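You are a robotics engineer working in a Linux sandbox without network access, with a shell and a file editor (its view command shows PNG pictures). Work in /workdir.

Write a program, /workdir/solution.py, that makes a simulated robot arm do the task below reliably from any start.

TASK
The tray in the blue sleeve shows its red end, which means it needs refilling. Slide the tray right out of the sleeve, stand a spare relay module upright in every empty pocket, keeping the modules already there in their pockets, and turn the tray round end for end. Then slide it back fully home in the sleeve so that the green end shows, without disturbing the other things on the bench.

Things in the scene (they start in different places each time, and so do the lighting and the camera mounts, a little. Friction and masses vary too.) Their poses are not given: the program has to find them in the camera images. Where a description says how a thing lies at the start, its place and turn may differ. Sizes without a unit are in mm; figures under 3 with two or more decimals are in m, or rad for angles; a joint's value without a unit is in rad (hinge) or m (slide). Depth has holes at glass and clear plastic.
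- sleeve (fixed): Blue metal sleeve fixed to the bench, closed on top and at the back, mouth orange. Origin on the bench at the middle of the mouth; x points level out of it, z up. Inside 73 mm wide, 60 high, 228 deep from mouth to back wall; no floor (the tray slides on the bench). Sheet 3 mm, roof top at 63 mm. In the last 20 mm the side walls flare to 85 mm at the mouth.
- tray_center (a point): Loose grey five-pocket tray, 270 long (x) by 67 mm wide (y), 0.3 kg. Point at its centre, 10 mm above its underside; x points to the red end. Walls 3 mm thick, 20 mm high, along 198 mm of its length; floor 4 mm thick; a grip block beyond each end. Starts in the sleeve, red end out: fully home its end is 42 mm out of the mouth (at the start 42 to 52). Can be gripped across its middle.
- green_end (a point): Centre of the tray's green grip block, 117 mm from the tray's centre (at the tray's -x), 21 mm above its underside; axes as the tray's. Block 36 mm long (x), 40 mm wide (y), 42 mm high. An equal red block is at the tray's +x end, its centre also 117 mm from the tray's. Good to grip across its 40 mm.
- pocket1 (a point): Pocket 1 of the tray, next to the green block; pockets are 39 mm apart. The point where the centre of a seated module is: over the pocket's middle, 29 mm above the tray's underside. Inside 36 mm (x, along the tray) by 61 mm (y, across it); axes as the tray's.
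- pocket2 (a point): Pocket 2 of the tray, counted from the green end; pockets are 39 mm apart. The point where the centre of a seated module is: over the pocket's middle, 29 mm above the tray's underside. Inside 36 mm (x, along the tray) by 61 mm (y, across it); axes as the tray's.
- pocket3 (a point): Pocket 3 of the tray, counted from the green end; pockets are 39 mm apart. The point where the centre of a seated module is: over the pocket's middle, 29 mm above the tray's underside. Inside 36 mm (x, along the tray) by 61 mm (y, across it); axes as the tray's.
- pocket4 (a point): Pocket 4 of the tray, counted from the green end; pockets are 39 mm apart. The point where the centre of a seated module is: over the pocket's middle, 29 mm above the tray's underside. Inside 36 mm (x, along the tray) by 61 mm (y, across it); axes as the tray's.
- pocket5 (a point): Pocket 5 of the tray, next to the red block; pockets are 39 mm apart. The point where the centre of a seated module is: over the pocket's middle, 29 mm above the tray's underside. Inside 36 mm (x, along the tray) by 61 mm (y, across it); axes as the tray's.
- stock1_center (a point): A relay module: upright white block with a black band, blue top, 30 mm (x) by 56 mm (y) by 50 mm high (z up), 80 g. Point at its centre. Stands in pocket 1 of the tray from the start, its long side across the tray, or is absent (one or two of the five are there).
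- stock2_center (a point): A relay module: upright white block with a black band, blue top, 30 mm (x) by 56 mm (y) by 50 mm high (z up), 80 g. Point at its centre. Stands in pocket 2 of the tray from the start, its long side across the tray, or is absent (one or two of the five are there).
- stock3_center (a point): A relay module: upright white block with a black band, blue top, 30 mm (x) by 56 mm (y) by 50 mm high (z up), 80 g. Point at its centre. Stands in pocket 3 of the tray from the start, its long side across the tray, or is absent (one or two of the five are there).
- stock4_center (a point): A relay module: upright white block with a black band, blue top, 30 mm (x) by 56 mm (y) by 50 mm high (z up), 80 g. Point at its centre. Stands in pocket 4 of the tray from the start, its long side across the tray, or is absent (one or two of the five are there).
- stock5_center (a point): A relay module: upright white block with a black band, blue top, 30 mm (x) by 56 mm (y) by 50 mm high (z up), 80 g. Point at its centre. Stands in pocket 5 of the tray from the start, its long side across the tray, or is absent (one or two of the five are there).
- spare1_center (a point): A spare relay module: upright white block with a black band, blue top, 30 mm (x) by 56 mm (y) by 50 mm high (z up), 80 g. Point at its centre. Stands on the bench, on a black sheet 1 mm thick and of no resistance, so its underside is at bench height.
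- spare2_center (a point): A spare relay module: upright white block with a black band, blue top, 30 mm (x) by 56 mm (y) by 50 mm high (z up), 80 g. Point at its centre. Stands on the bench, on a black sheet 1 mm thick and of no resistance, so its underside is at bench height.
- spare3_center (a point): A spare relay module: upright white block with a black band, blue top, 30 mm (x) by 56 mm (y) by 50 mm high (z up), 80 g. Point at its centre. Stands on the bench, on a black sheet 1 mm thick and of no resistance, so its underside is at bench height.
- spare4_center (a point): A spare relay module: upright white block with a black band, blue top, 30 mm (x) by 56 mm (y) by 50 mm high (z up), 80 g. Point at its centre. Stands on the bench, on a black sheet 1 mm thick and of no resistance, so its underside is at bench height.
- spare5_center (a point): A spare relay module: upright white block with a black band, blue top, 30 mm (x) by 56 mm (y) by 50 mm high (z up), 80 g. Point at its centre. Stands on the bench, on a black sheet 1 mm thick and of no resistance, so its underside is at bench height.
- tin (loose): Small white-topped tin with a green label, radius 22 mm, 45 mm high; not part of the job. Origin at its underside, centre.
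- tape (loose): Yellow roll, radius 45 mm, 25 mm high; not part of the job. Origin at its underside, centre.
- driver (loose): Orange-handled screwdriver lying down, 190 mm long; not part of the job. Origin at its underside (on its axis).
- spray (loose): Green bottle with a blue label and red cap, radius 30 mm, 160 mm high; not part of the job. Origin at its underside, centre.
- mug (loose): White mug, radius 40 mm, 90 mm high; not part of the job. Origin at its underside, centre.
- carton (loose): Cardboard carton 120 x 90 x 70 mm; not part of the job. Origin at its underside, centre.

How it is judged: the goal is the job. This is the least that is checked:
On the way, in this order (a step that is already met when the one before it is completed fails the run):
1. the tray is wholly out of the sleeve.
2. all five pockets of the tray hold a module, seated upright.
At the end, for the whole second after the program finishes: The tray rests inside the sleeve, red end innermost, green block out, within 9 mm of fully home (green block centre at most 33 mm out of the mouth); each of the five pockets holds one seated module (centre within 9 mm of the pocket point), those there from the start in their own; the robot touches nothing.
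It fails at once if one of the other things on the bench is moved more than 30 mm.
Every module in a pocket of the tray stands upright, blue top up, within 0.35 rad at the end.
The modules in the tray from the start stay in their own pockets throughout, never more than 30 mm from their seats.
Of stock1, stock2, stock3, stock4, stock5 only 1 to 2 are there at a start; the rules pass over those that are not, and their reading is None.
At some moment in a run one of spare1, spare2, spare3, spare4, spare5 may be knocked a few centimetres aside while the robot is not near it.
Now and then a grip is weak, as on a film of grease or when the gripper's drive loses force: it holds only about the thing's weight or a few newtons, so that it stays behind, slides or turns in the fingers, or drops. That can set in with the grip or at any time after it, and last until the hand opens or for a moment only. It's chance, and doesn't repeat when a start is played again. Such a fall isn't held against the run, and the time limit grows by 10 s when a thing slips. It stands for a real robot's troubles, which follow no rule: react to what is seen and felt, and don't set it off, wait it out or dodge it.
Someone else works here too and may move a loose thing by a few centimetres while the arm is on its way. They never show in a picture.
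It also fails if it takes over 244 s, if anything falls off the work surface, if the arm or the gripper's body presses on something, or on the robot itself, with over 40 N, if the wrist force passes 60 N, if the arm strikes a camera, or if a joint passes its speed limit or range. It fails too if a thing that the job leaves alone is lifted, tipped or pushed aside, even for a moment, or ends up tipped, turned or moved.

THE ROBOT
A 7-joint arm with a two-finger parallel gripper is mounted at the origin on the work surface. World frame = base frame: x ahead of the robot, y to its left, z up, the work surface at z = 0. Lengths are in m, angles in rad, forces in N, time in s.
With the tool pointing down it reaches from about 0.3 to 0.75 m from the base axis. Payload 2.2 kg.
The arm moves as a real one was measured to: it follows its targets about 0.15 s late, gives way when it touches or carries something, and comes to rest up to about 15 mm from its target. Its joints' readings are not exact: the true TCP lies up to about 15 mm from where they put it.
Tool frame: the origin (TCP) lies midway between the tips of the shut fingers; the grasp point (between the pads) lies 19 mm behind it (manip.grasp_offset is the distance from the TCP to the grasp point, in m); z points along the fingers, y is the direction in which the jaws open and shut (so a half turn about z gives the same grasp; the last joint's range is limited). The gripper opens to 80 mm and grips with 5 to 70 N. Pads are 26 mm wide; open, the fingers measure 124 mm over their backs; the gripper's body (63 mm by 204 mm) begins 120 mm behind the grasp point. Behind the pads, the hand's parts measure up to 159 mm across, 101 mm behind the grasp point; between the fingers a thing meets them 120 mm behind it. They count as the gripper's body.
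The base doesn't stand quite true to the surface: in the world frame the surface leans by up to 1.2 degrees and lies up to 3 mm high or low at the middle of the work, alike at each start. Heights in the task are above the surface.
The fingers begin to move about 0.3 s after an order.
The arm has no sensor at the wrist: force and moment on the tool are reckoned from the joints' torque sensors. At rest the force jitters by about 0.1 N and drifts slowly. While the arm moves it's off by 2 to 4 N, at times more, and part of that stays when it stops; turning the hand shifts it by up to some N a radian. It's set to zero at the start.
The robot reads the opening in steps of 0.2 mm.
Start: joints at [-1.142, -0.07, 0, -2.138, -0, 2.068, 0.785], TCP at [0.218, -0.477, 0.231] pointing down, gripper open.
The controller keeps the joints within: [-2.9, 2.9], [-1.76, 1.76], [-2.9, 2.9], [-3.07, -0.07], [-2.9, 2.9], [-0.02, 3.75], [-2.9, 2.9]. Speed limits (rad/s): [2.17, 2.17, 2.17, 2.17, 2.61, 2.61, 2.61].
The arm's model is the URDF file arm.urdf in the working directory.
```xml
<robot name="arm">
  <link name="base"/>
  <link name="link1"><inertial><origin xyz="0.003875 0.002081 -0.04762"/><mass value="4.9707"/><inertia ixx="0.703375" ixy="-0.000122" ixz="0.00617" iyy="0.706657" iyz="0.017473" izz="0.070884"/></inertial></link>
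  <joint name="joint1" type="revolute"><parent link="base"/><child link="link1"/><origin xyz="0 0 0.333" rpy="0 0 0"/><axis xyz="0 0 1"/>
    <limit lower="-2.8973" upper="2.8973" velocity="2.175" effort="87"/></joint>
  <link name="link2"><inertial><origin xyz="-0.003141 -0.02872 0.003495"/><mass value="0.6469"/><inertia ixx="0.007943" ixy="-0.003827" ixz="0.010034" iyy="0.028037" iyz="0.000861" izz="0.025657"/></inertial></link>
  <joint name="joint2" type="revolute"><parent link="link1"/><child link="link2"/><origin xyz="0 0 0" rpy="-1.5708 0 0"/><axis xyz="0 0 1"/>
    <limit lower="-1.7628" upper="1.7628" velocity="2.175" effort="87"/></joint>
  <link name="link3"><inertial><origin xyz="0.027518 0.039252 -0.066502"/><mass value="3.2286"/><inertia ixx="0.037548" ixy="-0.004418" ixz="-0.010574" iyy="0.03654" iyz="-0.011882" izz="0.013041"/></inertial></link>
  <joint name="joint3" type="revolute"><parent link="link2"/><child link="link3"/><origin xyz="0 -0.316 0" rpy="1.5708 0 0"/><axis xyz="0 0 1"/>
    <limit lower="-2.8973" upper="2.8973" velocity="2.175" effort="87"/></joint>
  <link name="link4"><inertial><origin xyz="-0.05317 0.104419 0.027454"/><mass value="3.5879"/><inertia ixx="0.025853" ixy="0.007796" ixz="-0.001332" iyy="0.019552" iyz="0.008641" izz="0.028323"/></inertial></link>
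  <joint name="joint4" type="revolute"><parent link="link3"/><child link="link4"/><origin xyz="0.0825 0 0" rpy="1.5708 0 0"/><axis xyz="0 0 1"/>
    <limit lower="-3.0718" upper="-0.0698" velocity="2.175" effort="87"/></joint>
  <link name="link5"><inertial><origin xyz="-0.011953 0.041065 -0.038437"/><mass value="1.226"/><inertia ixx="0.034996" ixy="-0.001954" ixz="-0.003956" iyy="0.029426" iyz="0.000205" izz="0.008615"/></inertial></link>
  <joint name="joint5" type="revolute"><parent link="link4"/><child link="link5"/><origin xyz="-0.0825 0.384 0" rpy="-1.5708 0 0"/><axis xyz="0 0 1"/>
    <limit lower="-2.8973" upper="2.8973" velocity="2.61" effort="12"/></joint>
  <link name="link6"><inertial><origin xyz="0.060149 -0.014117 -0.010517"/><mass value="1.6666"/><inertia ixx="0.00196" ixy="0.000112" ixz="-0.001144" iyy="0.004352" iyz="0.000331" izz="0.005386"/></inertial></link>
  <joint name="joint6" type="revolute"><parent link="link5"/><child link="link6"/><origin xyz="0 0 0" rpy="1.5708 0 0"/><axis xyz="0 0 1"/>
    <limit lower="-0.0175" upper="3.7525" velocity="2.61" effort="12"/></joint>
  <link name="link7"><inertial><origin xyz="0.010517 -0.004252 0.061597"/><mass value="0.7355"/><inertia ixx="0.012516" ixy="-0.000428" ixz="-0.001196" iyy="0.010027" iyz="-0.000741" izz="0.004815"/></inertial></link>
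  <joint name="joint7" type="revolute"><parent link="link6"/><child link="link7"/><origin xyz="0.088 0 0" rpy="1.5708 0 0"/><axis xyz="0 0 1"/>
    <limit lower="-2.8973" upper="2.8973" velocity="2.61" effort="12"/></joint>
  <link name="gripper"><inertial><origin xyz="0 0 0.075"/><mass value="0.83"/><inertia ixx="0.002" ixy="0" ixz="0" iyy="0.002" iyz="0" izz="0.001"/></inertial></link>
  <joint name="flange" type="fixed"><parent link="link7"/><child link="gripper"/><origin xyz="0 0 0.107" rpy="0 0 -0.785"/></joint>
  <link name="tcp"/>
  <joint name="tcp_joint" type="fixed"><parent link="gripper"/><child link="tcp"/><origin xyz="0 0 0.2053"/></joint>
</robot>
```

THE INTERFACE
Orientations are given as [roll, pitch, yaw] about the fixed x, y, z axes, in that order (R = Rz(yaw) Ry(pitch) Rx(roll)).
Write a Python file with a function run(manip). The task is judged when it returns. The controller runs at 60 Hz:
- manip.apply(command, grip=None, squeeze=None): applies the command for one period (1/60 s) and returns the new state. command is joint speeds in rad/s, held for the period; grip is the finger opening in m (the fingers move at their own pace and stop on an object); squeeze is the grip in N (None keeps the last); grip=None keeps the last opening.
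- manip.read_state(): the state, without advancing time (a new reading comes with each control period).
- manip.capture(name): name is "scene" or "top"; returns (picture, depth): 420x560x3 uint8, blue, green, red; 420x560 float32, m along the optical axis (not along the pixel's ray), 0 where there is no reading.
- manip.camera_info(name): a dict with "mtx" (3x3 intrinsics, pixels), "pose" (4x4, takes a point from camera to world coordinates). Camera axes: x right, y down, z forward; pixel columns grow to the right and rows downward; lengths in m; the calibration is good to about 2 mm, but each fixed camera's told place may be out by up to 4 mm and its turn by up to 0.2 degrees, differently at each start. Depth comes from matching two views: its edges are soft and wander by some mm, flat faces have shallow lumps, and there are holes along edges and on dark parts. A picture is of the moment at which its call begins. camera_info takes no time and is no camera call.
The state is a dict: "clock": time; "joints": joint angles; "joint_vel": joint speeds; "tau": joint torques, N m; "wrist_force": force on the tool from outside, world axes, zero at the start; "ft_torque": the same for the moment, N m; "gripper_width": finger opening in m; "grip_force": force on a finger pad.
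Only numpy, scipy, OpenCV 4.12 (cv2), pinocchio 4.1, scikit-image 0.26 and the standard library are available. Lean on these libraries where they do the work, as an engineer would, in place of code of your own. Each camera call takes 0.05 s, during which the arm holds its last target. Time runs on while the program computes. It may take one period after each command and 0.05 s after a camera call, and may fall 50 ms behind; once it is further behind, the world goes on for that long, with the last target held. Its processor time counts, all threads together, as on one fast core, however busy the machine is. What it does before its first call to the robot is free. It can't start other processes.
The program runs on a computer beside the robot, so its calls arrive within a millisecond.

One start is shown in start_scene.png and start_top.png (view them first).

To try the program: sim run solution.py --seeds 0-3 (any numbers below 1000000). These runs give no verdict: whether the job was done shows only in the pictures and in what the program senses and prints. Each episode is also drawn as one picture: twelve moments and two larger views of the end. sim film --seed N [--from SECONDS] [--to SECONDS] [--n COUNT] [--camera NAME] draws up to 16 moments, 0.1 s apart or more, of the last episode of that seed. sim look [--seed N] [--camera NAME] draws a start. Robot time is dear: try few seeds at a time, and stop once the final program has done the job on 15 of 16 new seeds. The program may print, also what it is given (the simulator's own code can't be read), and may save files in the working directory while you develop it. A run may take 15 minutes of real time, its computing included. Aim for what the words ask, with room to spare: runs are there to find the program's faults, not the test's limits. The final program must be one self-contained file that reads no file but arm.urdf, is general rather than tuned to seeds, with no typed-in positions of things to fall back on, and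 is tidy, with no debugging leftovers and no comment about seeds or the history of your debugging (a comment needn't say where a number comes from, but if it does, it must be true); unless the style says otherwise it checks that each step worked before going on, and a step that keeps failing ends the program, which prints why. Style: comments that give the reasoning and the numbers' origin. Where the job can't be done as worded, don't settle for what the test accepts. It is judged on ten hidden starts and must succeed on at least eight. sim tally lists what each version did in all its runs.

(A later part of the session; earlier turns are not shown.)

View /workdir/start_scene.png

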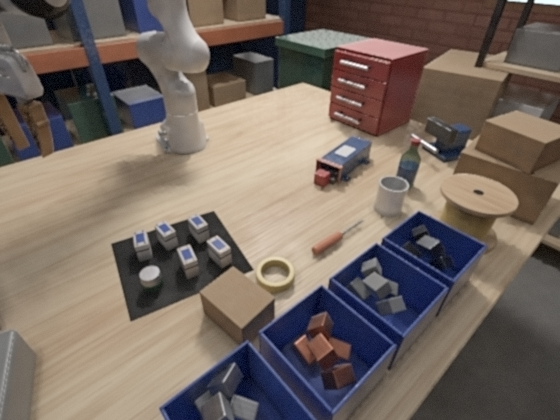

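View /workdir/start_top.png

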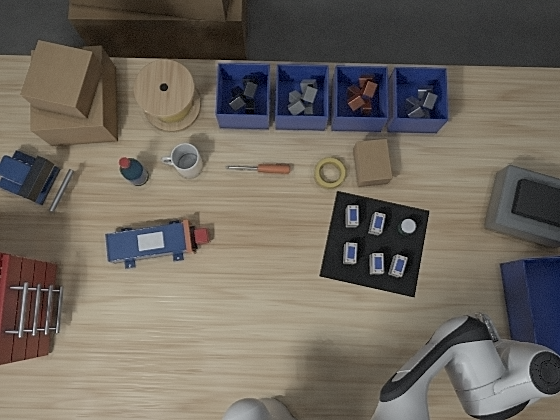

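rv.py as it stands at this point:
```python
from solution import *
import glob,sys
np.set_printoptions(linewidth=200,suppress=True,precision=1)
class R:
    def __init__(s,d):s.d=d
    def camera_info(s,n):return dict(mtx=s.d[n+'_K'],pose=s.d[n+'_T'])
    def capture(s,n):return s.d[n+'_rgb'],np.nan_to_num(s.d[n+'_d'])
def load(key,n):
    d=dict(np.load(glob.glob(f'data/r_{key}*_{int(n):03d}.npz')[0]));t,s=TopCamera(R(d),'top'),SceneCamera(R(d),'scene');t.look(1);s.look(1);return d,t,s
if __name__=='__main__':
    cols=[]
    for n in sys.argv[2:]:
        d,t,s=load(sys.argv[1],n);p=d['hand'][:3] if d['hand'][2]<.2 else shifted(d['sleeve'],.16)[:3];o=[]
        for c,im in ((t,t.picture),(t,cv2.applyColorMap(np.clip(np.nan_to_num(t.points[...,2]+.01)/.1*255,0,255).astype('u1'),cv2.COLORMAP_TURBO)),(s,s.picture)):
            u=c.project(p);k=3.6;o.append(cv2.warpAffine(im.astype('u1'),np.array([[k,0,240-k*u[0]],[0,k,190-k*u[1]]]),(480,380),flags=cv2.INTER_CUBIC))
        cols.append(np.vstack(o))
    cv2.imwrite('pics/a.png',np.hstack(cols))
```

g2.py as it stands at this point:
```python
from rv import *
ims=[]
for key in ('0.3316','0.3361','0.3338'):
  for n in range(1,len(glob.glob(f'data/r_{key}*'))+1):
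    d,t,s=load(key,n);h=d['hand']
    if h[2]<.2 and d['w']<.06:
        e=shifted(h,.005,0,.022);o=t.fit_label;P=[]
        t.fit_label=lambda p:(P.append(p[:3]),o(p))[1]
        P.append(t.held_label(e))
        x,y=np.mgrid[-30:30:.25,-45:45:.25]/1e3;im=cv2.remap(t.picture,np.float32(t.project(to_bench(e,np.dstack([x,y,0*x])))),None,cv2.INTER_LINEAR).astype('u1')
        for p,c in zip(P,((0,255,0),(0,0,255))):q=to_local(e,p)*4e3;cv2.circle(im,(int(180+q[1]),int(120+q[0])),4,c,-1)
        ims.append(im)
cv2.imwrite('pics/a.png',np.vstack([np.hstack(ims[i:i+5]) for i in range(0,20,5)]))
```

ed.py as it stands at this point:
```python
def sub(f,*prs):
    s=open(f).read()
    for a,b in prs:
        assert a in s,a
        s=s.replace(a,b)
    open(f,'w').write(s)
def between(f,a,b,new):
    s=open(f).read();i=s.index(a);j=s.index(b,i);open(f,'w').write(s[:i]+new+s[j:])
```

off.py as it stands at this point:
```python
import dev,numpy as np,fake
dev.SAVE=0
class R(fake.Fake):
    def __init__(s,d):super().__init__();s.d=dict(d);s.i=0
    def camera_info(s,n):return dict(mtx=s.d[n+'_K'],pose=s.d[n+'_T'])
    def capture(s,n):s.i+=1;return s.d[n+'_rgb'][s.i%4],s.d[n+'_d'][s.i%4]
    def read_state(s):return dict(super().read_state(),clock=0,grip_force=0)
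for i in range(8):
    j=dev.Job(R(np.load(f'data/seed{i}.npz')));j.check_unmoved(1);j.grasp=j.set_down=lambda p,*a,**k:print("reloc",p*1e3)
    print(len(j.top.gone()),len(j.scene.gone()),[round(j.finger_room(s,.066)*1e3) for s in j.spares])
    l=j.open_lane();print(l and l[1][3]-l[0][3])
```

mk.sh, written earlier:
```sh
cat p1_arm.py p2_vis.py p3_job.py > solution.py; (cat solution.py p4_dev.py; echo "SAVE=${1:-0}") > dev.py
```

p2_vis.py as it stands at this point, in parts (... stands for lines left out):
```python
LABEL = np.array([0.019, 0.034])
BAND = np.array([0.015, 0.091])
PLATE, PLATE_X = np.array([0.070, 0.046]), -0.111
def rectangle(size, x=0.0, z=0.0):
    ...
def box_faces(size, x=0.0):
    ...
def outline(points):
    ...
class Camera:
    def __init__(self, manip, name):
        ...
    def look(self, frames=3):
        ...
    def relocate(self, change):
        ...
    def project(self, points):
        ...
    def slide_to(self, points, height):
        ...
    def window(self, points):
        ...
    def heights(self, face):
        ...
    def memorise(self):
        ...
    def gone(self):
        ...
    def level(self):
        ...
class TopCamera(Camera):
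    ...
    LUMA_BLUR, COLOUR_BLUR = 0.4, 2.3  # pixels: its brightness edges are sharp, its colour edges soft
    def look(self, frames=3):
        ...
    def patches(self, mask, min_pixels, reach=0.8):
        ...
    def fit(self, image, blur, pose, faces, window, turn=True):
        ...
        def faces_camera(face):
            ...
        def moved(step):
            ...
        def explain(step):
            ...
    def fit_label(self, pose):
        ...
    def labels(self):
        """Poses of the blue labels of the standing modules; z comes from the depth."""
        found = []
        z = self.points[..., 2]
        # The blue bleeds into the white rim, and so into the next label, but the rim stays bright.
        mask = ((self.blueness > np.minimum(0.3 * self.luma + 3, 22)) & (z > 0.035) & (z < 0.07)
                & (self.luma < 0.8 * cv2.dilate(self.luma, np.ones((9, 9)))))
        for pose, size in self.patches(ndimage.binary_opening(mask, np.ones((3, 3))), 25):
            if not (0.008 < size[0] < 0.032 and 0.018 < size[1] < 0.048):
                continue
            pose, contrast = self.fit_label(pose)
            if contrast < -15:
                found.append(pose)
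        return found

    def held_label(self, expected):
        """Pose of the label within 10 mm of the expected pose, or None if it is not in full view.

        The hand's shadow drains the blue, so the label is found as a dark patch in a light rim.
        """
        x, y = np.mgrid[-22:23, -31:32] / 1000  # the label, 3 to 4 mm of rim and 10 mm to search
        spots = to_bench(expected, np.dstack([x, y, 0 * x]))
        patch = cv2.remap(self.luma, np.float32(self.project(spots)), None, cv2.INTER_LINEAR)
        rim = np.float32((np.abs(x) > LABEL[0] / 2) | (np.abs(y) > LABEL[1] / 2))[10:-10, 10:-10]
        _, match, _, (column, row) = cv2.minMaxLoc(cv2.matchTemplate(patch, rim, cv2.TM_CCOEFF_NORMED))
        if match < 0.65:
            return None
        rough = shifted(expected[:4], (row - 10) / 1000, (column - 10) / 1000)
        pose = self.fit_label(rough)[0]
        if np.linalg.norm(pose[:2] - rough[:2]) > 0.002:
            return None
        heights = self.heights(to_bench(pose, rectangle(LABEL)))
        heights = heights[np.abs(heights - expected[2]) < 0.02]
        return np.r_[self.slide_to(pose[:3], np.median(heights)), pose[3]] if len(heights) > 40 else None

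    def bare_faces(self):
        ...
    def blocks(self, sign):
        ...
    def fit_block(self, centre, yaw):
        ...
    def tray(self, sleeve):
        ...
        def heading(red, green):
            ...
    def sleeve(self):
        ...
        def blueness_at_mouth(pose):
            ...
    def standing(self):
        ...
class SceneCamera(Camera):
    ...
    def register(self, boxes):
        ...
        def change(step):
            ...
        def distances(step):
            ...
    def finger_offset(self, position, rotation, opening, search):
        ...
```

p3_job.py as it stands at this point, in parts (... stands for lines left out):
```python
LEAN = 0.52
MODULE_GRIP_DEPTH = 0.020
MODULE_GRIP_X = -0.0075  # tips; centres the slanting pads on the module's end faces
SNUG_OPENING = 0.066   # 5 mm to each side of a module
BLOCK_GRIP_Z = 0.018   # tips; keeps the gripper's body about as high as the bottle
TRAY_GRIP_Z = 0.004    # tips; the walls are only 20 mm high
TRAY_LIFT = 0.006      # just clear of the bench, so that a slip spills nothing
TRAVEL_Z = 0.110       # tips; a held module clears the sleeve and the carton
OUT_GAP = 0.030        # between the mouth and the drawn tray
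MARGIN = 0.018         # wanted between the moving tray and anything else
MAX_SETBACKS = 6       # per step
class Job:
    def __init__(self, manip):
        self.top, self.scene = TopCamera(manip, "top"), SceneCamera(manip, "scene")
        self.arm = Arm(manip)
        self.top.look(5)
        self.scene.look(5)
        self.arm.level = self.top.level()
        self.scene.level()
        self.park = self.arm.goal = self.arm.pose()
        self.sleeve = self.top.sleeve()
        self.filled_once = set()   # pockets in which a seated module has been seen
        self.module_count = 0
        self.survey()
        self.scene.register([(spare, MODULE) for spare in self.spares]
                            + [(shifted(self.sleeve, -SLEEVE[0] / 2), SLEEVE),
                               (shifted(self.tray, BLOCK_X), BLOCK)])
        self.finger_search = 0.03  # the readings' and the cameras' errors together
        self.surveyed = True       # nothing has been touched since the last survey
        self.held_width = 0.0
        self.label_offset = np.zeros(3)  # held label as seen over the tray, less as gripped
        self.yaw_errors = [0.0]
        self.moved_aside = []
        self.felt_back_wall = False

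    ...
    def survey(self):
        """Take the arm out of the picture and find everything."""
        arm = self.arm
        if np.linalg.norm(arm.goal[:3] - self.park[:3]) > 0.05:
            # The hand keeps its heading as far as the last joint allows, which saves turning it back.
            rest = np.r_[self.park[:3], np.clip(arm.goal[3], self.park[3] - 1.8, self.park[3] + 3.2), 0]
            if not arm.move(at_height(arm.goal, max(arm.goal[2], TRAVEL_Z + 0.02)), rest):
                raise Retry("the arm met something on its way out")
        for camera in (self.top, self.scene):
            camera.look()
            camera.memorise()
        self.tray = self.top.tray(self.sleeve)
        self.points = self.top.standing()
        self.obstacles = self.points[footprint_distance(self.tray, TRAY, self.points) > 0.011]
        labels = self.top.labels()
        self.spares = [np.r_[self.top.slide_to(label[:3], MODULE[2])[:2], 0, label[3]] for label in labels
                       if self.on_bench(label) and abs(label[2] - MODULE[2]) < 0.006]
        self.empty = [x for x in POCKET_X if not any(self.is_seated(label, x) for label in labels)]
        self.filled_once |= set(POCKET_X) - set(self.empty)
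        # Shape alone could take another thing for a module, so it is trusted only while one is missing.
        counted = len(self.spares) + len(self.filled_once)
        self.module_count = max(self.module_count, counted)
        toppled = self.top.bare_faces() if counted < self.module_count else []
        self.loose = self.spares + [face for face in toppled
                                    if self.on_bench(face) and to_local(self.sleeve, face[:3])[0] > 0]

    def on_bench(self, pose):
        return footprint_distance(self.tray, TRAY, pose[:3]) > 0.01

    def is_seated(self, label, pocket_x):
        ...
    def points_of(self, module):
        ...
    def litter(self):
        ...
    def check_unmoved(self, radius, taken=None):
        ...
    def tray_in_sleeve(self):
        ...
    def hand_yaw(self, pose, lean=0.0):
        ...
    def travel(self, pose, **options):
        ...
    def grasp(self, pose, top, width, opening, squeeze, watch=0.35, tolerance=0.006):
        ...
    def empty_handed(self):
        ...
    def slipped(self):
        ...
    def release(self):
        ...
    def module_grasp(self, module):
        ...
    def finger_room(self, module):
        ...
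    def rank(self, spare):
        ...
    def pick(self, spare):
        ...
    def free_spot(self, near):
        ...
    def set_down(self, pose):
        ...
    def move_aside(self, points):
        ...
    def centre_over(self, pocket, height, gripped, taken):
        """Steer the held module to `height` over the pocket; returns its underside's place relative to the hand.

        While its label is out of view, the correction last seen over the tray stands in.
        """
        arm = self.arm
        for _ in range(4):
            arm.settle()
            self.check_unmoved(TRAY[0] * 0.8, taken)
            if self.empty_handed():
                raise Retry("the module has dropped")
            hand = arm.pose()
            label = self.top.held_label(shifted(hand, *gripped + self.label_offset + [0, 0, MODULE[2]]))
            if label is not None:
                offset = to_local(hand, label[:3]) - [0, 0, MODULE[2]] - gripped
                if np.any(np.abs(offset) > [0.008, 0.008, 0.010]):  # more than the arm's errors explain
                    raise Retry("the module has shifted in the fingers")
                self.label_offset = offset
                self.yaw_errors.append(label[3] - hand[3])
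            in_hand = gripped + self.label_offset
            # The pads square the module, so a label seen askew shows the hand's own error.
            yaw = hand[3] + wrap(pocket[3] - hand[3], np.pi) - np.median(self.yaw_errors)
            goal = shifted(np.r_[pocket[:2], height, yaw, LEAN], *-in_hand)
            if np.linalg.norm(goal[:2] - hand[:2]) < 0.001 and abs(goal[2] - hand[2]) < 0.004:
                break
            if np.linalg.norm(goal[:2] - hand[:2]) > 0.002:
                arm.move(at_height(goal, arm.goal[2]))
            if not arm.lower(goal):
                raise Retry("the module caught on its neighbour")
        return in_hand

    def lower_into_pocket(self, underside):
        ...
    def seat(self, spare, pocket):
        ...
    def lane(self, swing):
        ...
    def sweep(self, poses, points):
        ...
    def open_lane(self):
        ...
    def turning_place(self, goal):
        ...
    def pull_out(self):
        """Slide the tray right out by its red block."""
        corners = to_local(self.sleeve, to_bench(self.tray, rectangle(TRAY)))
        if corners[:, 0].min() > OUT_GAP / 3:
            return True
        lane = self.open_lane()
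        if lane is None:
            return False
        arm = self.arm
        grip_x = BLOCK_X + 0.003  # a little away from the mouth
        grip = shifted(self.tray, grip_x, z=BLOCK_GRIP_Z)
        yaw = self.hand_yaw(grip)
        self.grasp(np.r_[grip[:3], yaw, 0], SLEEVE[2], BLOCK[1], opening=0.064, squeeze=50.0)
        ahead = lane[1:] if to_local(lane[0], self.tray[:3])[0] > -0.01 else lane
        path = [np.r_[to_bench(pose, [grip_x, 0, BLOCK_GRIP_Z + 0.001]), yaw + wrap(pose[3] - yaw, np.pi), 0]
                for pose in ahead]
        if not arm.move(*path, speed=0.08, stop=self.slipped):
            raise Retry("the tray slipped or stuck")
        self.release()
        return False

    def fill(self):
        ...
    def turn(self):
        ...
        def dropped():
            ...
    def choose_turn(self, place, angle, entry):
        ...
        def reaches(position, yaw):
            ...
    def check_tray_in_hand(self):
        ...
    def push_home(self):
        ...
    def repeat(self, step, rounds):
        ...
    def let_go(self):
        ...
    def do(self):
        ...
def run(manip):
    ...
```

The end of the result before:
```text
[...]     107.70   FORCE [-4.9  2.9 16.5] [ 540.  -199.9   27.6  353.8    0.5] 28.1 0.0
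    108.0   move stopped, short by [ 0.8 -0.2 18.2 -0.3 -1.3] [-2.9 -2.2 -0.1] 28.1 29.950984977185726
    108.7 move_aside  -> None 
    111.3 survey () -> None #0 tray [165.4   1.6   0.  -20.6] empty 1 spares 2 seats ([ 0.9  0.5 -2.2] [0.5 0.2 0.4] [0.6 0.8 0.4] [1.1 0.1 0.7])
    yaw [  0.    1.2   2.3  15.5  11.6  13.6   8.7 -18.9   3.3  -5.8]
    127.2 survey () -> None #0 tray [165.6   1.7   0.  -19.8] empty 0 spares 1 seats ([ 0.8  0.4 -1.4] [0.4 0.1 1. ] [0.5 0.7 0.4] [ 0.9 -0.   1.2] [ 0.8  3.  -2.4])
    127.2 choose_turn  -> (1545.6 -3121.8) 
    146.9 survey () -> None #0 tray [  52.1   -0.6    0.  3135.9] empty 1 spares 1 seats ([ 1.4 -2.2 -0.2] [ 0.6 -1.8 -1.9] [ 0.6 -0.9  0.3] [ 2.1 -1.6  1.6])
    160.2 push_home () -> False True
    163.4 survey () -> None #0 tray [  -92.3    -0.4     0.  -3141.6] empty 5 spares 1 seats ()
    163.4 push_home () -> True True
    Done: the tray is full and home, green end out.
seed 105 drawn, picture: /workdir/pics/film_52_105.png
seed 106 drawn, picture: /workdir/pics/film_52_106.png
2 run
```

```bash
cd /workdir; sh mk.sh 1; (cat dev.py; echo "
_l=Job.lower_into_pocket
def _l2(s,u):
    o=Arm.lower
    def lo(a,*x,**k):
        r=o(a,*x,**k);s.check_unmoved(0);return r
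    Arm.lower=lo
    try:_l(s,u)
    finally:raise Failure('probe over')
Job.lower_into_pocket=_l2") > inj.py; sim run inj.py --seeds 105; cat > g2.py <<'E'
from rv import *
ims=[];d,t,s=load('0.3127',4);tr=t.tray(d['sleeve']);N=len(glob.glob('data/r_*'))
for n in (4,7,8,9):
    d,t,s=load('0.3127',n);o=[]
    for c in (t,s):
        u=c.project(to_bench(tr,[-.06,0,.05]));k=9;A=np.array([[k,0,240-k*u[0]],[0,k,280-k*u[1]]]);im=cv2.warpAffine(c.picture.astype('u1'),A,(480,560),flags=cv2.INTER_CUBIC)
        for f in [rectangle([.039,.064],x,.02) for x in POCKET_X]+[rectangle(BLOCK,-BLOCK_X,.042)]:
            for p in c.project(to_bench(tr,f)):cv2.circle(im,tuple((A@np.r_[p,1]).astype(int)),3,(0,0,255),-1)
        o.append(im)
    ims.append(np.vstack(o))
    P=to_local(shifted(tr,POCKET_X[0]),s.points.reshape(-1,3))*1e3;P=P[(abs(P[:,1])<20)&(abs(P[:,0]-15)<10)];z0=d['hand'][2]*1e3-30
    print(n,[round(np.median(P[abs(P[:,2]-z0-z)<3,0]),1) for z in range(5,46,5)])
cv2.imwrite('pics/a.png',np.hstack(ims))
E
python3 g2.py 2>/dev/null
```

View /workdir/pics/a.png

```text
seed 105: ran (39.69 s, 0.16 s of it while the program computed)
  peaks (forces smoothed over 0.04 s; joint_speed as a share of its limit): {'wrist_N': 8.49, 'joint_speed': 0.66}; upsets: ['spare3 knocked at 25.3 s']
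  printed:
    0.0 survey () -> None #1 tray [-89.8  -3.3   0.    0. ] empty 5 spares 5 seats ()
    5.8 finger_offset  -> [ 0.4  5.2 -6.9] 
    12.6 release () -> None [ 480.4   47.2   19.9 1582.9    0.2]
    15.6 survey () -> None #4 tray [165.4   0.6   0.  -16. ] empty 4 spares 5 seats ([-1.4  0.1 -0.3])
    19.3 finger_offset  -> [-0.7  6.2 -3.2] 
    21.9 pick  -> [  7.4   0.4 -29.5] 53.9
    25.2 held_label  -> [ 478.4  247.5  129.1 1602.2] 
    27.0 held_label  -> [ 479.5  244.6   77.  1551.2] 
    27.0 centre_over  -> [  8.4   1.  -31.1] 
    27.86   FORCE [-2.1  2.9 11. ] [ 480.5  236.    48.7 1545.8  520.6] 53.9 0.0
    28.1   move stopped, short by [ 0.9  0.4 17.2 -1.6  0.4] [-3.7 -3.2  0.6] 53.9 29.9939888343215
    30.41   FORCE [-0.5  2.2 11.3] [ 481.5  236.    48.7 1546.6  520.1] 53.9 0.0
    30.7   move stopped, short by [-0.1  0.6 17.2  0.3  0.9] [-2.1 -4.6  0.2] 53.9 29.993988359346986
    32.96   FORCE [-0.9  3.  13.6] [ 477.6  236.1   48.8 1545.6  520. ] 53.9 0.0
    33.2   move stopped, short by [-0.   0.3 17.3 -0.6 -0.2] [-3.1 -1.7  1.1] 53.9 29.993409924209118
    35.5   move stopped, short by [ 0.2  0.5 16.8  1.1 -0.6] [-3.  -5.   1.1] 53.9 29.9936630576849
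    37.92   FORCE [-1.6  2.7 12.5] [ 479.9  233.6   48.9 1547.2  520. ] 53.9 0.0
    38.2   move stopped, short by [ 0.3  0.  17.2  0.3  0.5] [-1.6 -3.4 -0.7] 53.9 29.997852061271146
    Stopped: probe over
seed 105 drawn, picture: /workdir/pics/film_53_105.png
1 run
4 [np.float64(nan), np.float64(nan), np.float64(nan), np.float64(nan), np.float64(nan), np.float64(nan), np.float64(nan), np.float64(nan), np.float64(nan)]
7 [np.float64(12.1), np.float64(15.2), np.float64(15.4), np.float64(15.5), np.float64(15.3), np.float64(14.5), np.float64(15.9), np.float64(16.2), np.float64(16.3)]
8 [np.float64(nan), np.float64(nan), np.float64(nan), np.float64(nan), np.float64(20.1), np.float64(17.9), np.float64(17.7), np.float64(17.9), np.float64(17.6)]
9 [np.float64(nan), np.float64(nan), np.float64(nan), np.float64(nan), np.float64(nan), np.float64(20.9), np.float64(18.8), np.float64(17.4), np.float64(17.5)]
```

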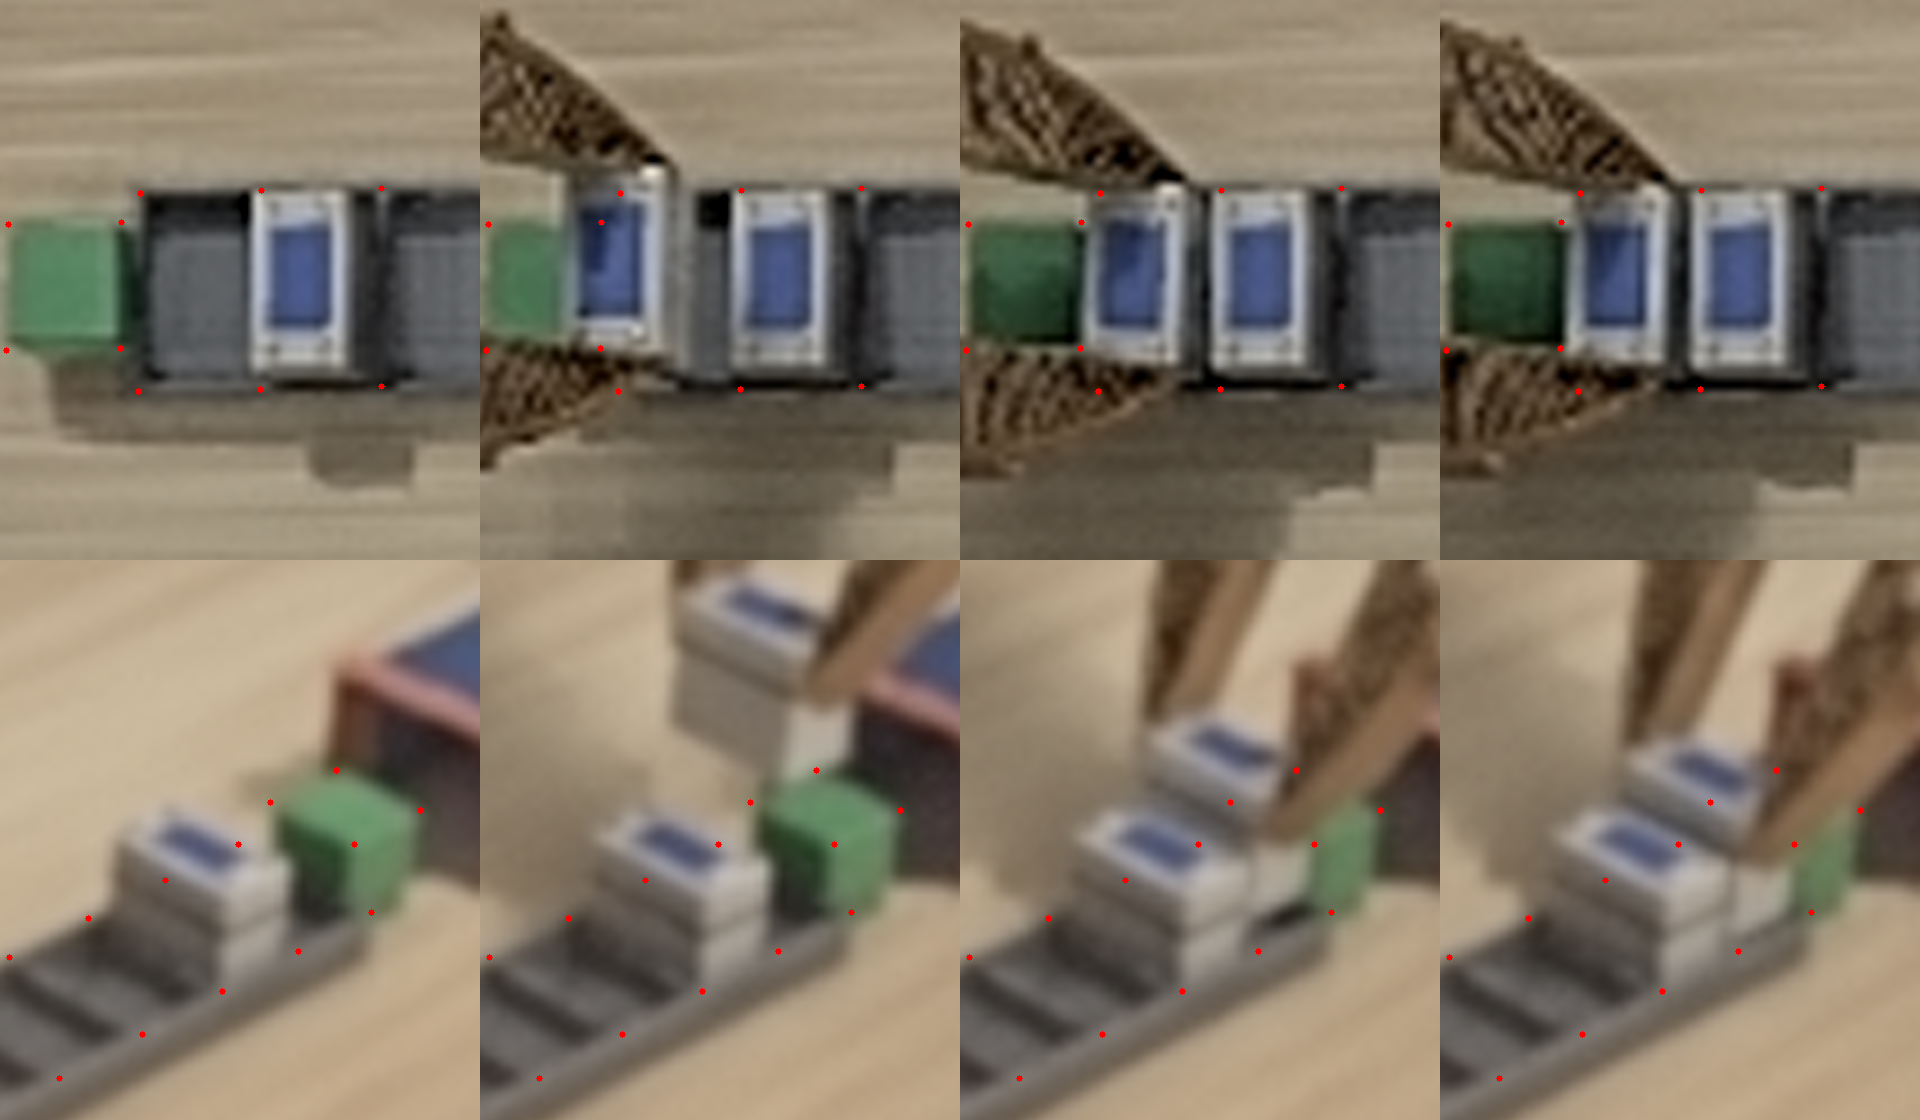

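```bash
cd /workdir; python3 - <<'E'
from ed import *
J='p3_job.py'
sub('p2_vis.py',("Pose of the label within","Centre of the label within"),("return np.r_[self.slide_to(pose[:3], np.median(heights)), pose[3]] if","return self.slide_to(pose[:3], np.median(heights)) if"),
('''            if contrast < -15:
''','''            level = np.abs(self.heights(to_bench(pose, rectangle(LABEL))) - pose[2]) < 0.007
            if contrast < -15 and level.sum() > 0.8 * len(level):  # not the side of some other blue thing
'''))
sub(J,("label[:3]) - [0, 0, MODULE[2]] - gripped","label) - [0, 0, MODULE[2]] - gripped"),
("                self.yaw_errors.append(label[3] - hand[3])\n",""),("        self.yaw_errors = [0.0]\n","        self.drawn_heading = None        # where the hand believes it left the tray pointing\n"),
('''            # The pads square the module, so a label seen askew shows the hand's own error.
            yaw = hand[3] + wrap(pocket[3] - hand[3], np.pi) - np.median(self.yaw_errors)
''',''),("height, yaw, LEAN]","height, arm.goal[3:]]"),
('''        corners = to_local(self.sleeve''','''        if self.drawn_heading is not None:
            # The pads square the tray, which makes it a long pointer for the hand's error of yaw.
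            error = wrap(self.tray[3] - self.drawn_heading, np.pi)
            if abs(error) < 0.04:  # any more and it has slipped or been moved
                self.arm.correct_yaw(error)
            self.drawn_heading = None
        corners = to_local(self.sleeve'''),
('''or stuck")
        self.release()
''','''or stuck")
        arm.settle()
        self.drawn_heading = arm.pose()[3]
        self.release()
'''),
("        return footprint_distance(self.tray, TRAY, pose[:3]) > 0.01\n","""        return all(footprint_distance(centre, size, pose[:3]) > 0.01
                   for centre, size in ((self.tray, TRAY), (shifted(self.sleeve, -SLEEVE[0] / 2), SLEEVE)))
"""),('''[face for face in toppled
                                    if self.on_bench(face) and to_local(self.sleeve, face[:3])[0] > 0]''','[face for face in toppled if self.on_bench(face)]'))
sub('p1_arm.py',("    def tick(",'''    def correct_yaw(self, error):
        """Take in that the hand, pointing down, is really turned by `error` more than believed."""
        self.error[6] -= error
        self.goal = self.pose(self.wanted)

    def tick('''))
E
rm -f data/r_*; sh mk.sh 0; python3 off.py | grep survey; sim run dev.py --seeds 105-106 | grep -v "finger_off\|release\|pick \|centre_over\|held_l"
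```

```text
0.0 survey () -> None #0 tray [-86.1   0.8   0.    0. ] empty 5 spares 5 seats ()
seed 105: ran (125.62 s, 0.47 s of it while the program computed)
  peaks (forces smoothed over 0.04 s; joint_speed as a share of its limit): {'wrist_N': 11.21, 'joint_speed': 0.67}; upsets: ['spare3 knocked at 25.3 s']
  printed:
    0.0 survey () -> None #0 tray [-89.8  -3.3   0.    0. ] empty 5 spares 5 seats ()
    16.5 survey () -> None #0 tray [164.5   0.3   0.  -18.7] empty 4 spares 5 seats ([-2.1  0.3 -0.6])
    34.5 survey () -> None #0 tray [164.6   0.7   0.  -22.1] empty 3 spares 4 seats ([ 1.7 -1.6 -1.3] [-2.  -0.2 -0.8])
    51.4 survey () -> None #0 tray [164.6   0.7   0.  -22.1] empty 2 spares 3 seats ([ 1.7 -1.6 -1.1] [-1.9 -0.3  0.1] [ 1.1 -0.9 -0.7])
    63.8   move stopped, short by [ 1.2  0.2  4.1 -0.9  0.3] [-2.1 -4.1  0.5] 53.9 29.999446347355843
    68.3 survey () -> None #0 tray [164.6   0.7   0.  -21.9] empty 1 spares 2 seats ([ 1.7 -1.5 -0.8] [-2.  -0.2 -0.4] [ 1.1 -1.   0. ] [ 1.6 -0.3  1.1])
    85.0 survey () -> None #0 tray [164.9   0.7   0.  -21.3] empty 0 spares 1 seats ([ 1.4 -1.6 -0.7] [-2.6 -0.1 -1.5] [ 0.7 -1.  -0.9] [ 1.2 -0.4  1.2] [ 1.  -0.8 -1.6])
    85.0 choose_turn  -> (-1581.9 3162.9) 
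    108.3 survey () -> None #0 tray [  49.9    2.     0.  3123.3] empty 1 spares 1 seats ([ 2.5 -1.4  0.8] [ 0.1  0.3 -1.2] [ 3.4  0.1 -1.7] [4.4 2.4 1.8])
    120.0 push_home () -> False True
    124.0 survey () -> None #0 tray [  -93.3    -0.9     0.  -3141.6] empty 5 spares 1 seats ()
    124.0 push_home () -> True True
    Done: the tray is full and home, green end out.
seed 106: ran (136.64 s, 0.61 s of it while the program computed)
  peaks (forces smoothed over 0.04 s; joint_speed as a share of its limit): {'wrist_N': 10.57, 'joint_speed': 0.67}; upsets: ['spare2 knocked at 42.6 s']
  printed:
    0.0 survey () -> None #0 tray [-84.1  -3.5   0.    0. ] empty 5 spares 5 seats ()
    16.1 survey () -> None #0 tray [165.1   1.8   0.  -15.8] empty 4 spares 5 seats ([ 0.5  0.9 -0.2])
    27.6   move stopped, short by [ 0.9 -0.1 16.2  1.4  1.8] [-1.1 -4.8  4.4] 53.9 29.999088956974447
    34.8 survey () -> None #0 tray [164.9   2.1   0.  -17.7] empty 3 spares 4 seats ([ 1.1  0.5 -2.1] [0.7 0.5 1. ])
    52.7 survey () -> None #0 tray [164.9   2.    0.  -17.6] empty 2 spares 3 seats ([ 1.2  0.4 -1.4] [0.5 0.6 0.1] [0.7 0.7 0. ])
    64.9   move stopped, short by [ 1.3 -0.3  5.2 -0.2  2. ] [-2.4 -5.4  2.2] 53.9 29.995997417718172
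    68.9 survey () -> None #0 tray [164.9   2.    0.  -18.2] empty 1 spares 2 seats ([ 1.2  0.5 -2.1] [ 0.5  0.6 -0.4] [ 0.7  0.7 -0. ] [0.9 0.2 0.7])
    79.38   FORCE [-3.4  2.6 15.2] [ 610.  -200.    25.7  497.     0.6] 28.1 0.0
    79.7   move stopped, short by [ 0.8 -0.3 16.2  0.1 -0.9] [-3.5 -2.   1.8] 28.1 29.9526677839458
    80.3 move_aside  -> None 
    83.1 survey () -> None #0 tray [164.9   2.    0.  -18.2] empty 1 spares 2 seats ([ 1.2  0.4 -1.9] [ 0.5  0.5 -0. ] [ 0.7  0.7 -0.7] [0.9 0.2 0.5])
    98.8 survey () -> None #0 tray [165.2   2.2   0.  -16.6] empty 0 spares 1 seats ([ 0.9  0.3 -1.8] [0.3 0.3 0.9] [0.4 0.4 0.3] [ 0.6 -0.1  1.1] [-0.1 -1.4 -0.6])
    98.8 choose_turn  -> (1548.8 -3125.0) 
    118.5 survey () -> None #0 tray [  52.7   -0.1    0.  3136.3] empty 1 spares 1 seats ([ 1.2 -2.4 -1.2] [ 0.4 -1.3 -0.7] [ 0.4 -1.1  0.2] [ 1.  -1.3  2. ])
    131.8 push_home () -> False True
    135.0 survey () -> None #0 tray [  -92.1    -0.      0.  -3141.6] empty 5 spares 1 seats ()
    135.0 push_home () -> True True
    Done: the tray is full and home, green end out.
seed 105 drawn, picture: /workdir/pics/film_55_105.png
seed 106 drawn, picture: /workdir/pics/film_55_106.png
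2 run
Traceback (most recent call last):
  File "/workdir/off.py", line 10, in <module>
    print(len(j.top.gone()),len(j.scene.gone()),[round(j.finger_room(s,.066)*1e3) for s in j.spares])
                                                       ~~~~~~~~~~~~~^^^^^^^^
TypeError: Job.finger_room() takes 2 positional arguments but 3 were given
```

```bash
cd /workdir; sed -i 's/level.sum() > 0.8 \* len/level.sum() > 0.6 * len/' p2_vis.py; sh mk.sh 0; grep -n "dbg\|seed\|open(\|np.save" solution.py; sed -n '/^# -* vision/,/^# -* job/p' solution.py | head -150; sim run solution.py --seeds 200-207
```

```text
# ------------------------------------------------------------------ vision

# Measured in the pictures: the blue label on a module's top, and on the
# sleeve's roof the orange band at the mouth and the white plate behind it.
LABEL = np.array([0.019, 0.034])
BAND = np.array([0.015, 0.091])
PLATE, PLATE_X = np.array([0.070, 0.046]), -0.111


def rectangle(size, x=0.0, z=0.0):
    """A level face, corners anticlockwise from above."""
    corners = np.array([[-1, -1], [1, -1], [1, 1], [-1, 1]]) * np.asarray(size)[:2] / 2
    return np.c_[corners + [x, 0], np.full(4, z)]


def box_faces(size, x=0.0):
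    """Top and sides of a box standing on z = 0, corners anticlockwise from outside."""
    low, high = rectangle(size, x), rectangle(size, x, size[2])
    return [high] + [np.array([low[i - 1], low[i], high[i], high[i - 1]]) for i in range(4)]


def outline(points):
    """Pose (x along the short side) and size of the smallest level rectangle round the points."""
    (x, y), size, angle = cv2.minAreaRect(np.float32(points[:, :2]))
    yaw = np.radians(angle) + (np.pi / 2 if size[0] > size[1] else 0)
    return np.array([x, y, np.median(points[:, 2]), yaw]), np.sort(size)


class Camera:
    def __init__(self, manip, name):
        info = manip.camera_info(name)
        self.manip, self.name = manip, name
        self.matrix = np.array(info["mtx"])
        self.pose = np.array(info["pose"])
        rows, columns = np.mgrid[:420, :560]
        self.pixels = np.dstack([columns, rows])
        self.rays = np.float32(np.dstack([columns, rows, np.ones_like(rows)]) @ np.linalg.inv(self.matrix).T)

    def look(self, frames=3):
        """Take a few frames and average them against noise and flickering holes."""
        colour, depth, count = 0, 0, 0
        for _ in range(frames):
            picture, distances = self.manip.capture(self.name)
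            colour, depth = colour + np.float32(picture), depth + distances
            count = count + np.float32(distances > 0)
        self.depth = depth / np.where(count > 0, count, np.float32(np.nan))
        self.picture = colour / frames
        self.relocate(np.eye(4))

    def relocate(self, change):
        self.pose = change @ self.pose
        self.points = cv2.transform(self.rays * self.depth[..., None], self.pose[:3])

    def project(self, points):
        seen = (points - self.pose[:3, 3]) @ self.pose[:3, :3] @ self.matrix.T
        return seen[..., :2] / seen[..., 2:]

    def slide_to(self, points, height):
        """Move points along their lines of sight to a known height, which beats the depth."""
        rays = points - self.pose[:3, 3]
        return self.pose[:3, 3] + rays * (height - self.pose[2, 3]) / rays[..., 2:]

    def window(self, points):
        """Index of the pixels inside the points' convex hull."""
        mask = np.zeros(self.depth.shape, np.uint8)
        hull = cv2.convexHull(np.int32(np.round(self.project(points) * 16)))
        return np.nonzero(cv2.fillConvexPoly(mask, hull, 1, shift=4).view(bool))

    def heights(self, face):
        """Heights read where the face should be."""
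        heights = self.points[self.window(face)][:, 2]
        return heights[np.isfinite(heights)]

    def memorise(self):
        """Note where the loose things stand, for gone()."""
        x, y, z = cv2.split(self.points)
        self.memory = self.points, np.where((z > 0.018) & (z < 0.1) & (np.hypot(x, y) > 0.25)
                                            & (np.hypot(x, y) < 0.8), z, np.nan)

    def gone(self):
        """Memorised points that the camera now looks through.  The arm in front adds none."""
        points, heights = self.memory
        # Flickering edges give thin specks, a moved thing a solid patch.
        parts, _ = ndimage.label(ndimage.binary_erosion(self.points[..., 2] < heights - 0.015, np.ones((2, 2))))
        return points[(parts > 0) & (np.bincount(parts.ravel()) >= 12)[parts]]

    def level(self):
        """Turn and shift the camera so that the bench is z = 0; returns the change."""
        points = self.points[::3, ::3].reshape(-1, 3).astype(float)
        radius = np.hypot(points[:, 0], points[:, 1])
        points = points[(radius < 0.8) & (points[:, 0] > 0.2) & (np.abs(points[:, 2]) < 0.03)]
        terms = np.c_[points[:, :2], np.ones(len(points))]
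        plane = np.zeros(3)
        for tolerance in (0.03, 0.01, 0.005, 0.004):
            flat = np.abs(terms @ plane - points[:, 2]) < tolerance
            plane = np.linalg.lstsq(terms[flat], points[flat, 2], rcond=None)[0]
        change = pin.SE3(pin.exp3(np.array([plane[1], -plane[0], 0])), np.array([0, 0, plane[2]]))
        self.relocate(change.inverse().homogeneous)
        return change.inverse().homogeneous


class TopCamera(Camera):
    """Finds the things, by colour and height.  Everything else is referred to this camera."""
    LUMA_BLUR, COLOUR_BLUR = 0.4, 2.3  # pixels: its brightness edges are sharp, its colour edges soft

    def look(self, frames=3):
        super().look(frames)
        blue, green, red = cv2.split(self.picture)
        self.luma = 0.114 * blue + 0.587 * green + 0.299 * red
        self.blueness = blue - red
        # About zero on grey and on the wood, lit or shaded; green is negative.
        self.redness = red - green - 0.6 * (green - blue)

    def patches(self, mask, min_pixels, reach=0.8):
        """Outlines of the connected parts of a mask within reach, each taken to be level."""
        mask = mask & (np.hypot(self.points[..., 0], self.points[..., 1]) < reach)
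        parts, _ = ndimage.label(mask)
        for number, box in enumerate(ndimage.find_objects(parts), 1):
            points = self.points[box][parts[box] == number]
            if len(points) >= min_pixels:
                yield outline(self.slide_to(points, np.median(points[:, 2])))

    def fit(self, image, blur, pose, faces, window, turn=True):
        """Refine x, y (and yaw) to a fraction of a pixel by matching evenly shaded faces to the image.

        Returns the pose and the first face's contrast with its surroundings.
        """
        def faces_camera(face):
            a, b, c = to_bench(pose, face[:3])
            return np.cross(b - a, c - b) @ (self.pose[:3, 3] - a) > 0

        def moved(step):
            return pose + np.r_[0.001 * step[:2], 0, 0.03 * step[2] * turn]

        def explain(step):
            corners = self.project(to_bench(moved(step), faces))
            edges = np.roll(corners, -1, axis=1) - corners
            normals = edges[..., ::-1] * [1, -1] / np.linalg.norm(edges, axis=2, keepdims=True)
            inside = ndtr((normals @ pixels.T - (normals * corners).sum(2, keepdims=True)) / blur)
            cover = np.maximum(inside[:, :2] + inside[:, 2:] - 1, 0).prod(axis=1)
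            terms = np.c_[cover.T, np.ones(len(pixels))]
            shades = np.linalg.solve(terms.T @ terms + 0.05 * np.eye(terms.shape[1]), terms.T @ values)
            return np.r_[terms @ shades - values, step], shades[0]

        faces = np.array([face for face in faces if faces_camera(face)])
        for _ in range(2):
            index = self.window(to_bench(pose, window))
            pixels, values = self.pixels[index], image[index]
            best = least_squares(lambda step: explain(step)[0], np.zeros(3), method="lm", ftol=1e-3).x
            pose, contrast = moved(best), explain(best)[1]
seed 200: ran (109.92 s, 0.21 s of it while the program computed)
  peaks (forces smoothed over 0.04 s; joint_speed as a share of its limit): {'wrist_N': 13.51, 'joint_speed': 0.67}
  printed:
    38 s, fill: the grip feels weak; looking again
    Done: the tray is full and home, green end out.
seed 201: ran (103.07 s, 0.17 s of it while the program computed)
  peaks (forces smoothed over 0.04 s; joint_speed as a share of its limit): {'wrist_N': 11.05, 'joint_speed': 0.67}; upsets: ['spare3 knocked at 9.4 s']
  printed:
    Done: the tray is full and home, green end out.
seed 202: ran (105.7 s, 0.22 s of it while the program computed)
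  peaks (forces smoothed over 0.04 s; joint_speed as a share of its limit): {'wrist_N': 10.16, 'joint_speed': 0.67}; upsets: ['spare1 knocked at 29.3 s']
  printed:
    Done: the tray is full and home, green end out.
seed 203: ran (133.58 s)
  peaks (forces smoothed over 0.04 s; joint_speed as a share of its limit): {'wrist_N': 13.24, 'joint_speed': 0.67}; upsets: ['spare5 knocked at 12.8 s']
  printed:
    Done: the tray is full and home, green end out.
seed 204: ran (105.02 s, 0.27 s of it while the program computed)
  peaks (forces smoothed over 0.04 s; joint_speed as a share of its limit): {'wrist_N': 9.69, 'joint_speed': 0.67}; upsets: ['spare1 knocked at 31.3 s']
  printed:
    Done: the tray is full and home, green end out.
seed 205: ran (120.2 s, 0.05 s of it while the program computed)
  peaks (forces smoothed over 0.04 s; joint_speed as a share of its limit): {'wrist_N': 10.28, 'joint_speed': 0.67}; upsets: ['spare1 knocked at 11.7 s']
  printed:
    Done: the tray is full and home, green end out.
seed 206: ran (130.42 s, 0.06 s of it while the program computed)
  peaks (forces smoothed over 0.04 s; joint_speed as a share of its limit): {'wrist_N': 13.8, 'joint_speed': 0.67}; upsets: ['spare3 knocked at 57.7 s']
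  printed:
    73 s, fill: the grip feels weak; looking again
    112 s, turn: the tray is not to be seen; looking again
    Done: the tray is full and home, green end out.
seed 207: ran (100.63 s, 0.22 s of it while the program computed)
  peaks (forces smoothed over 0.04 s; joint_speed as a share of its limit): {'wrist_N': 11.36, 'joint_speed': 0.67}; upsets: ['spare4 knocked at 46.0 s']
  printed:
    Done: the tray is full and home, green end out.
seed 200 drawn, picture: /workdir/pics/film_63_200.png
seed 201 drawn, picture: /workdir/pics/film_63_201.png
seed 202 drawn, picture: /workdir/pics/film_63_202.png
seed 203 drawn, picture: /workdir/pics/film_63_203.png
seed 204 drawn, picture: /workdir/pics/film_63_204.png
seed 205 drawn, picture: /workdir/pics/film_63_205.png
seed 206 drawn, picture: /workdir/pics/film_63_206.png
seed 207 drawn, picture: /workdir/pics/film_63_207.png
8 run
```

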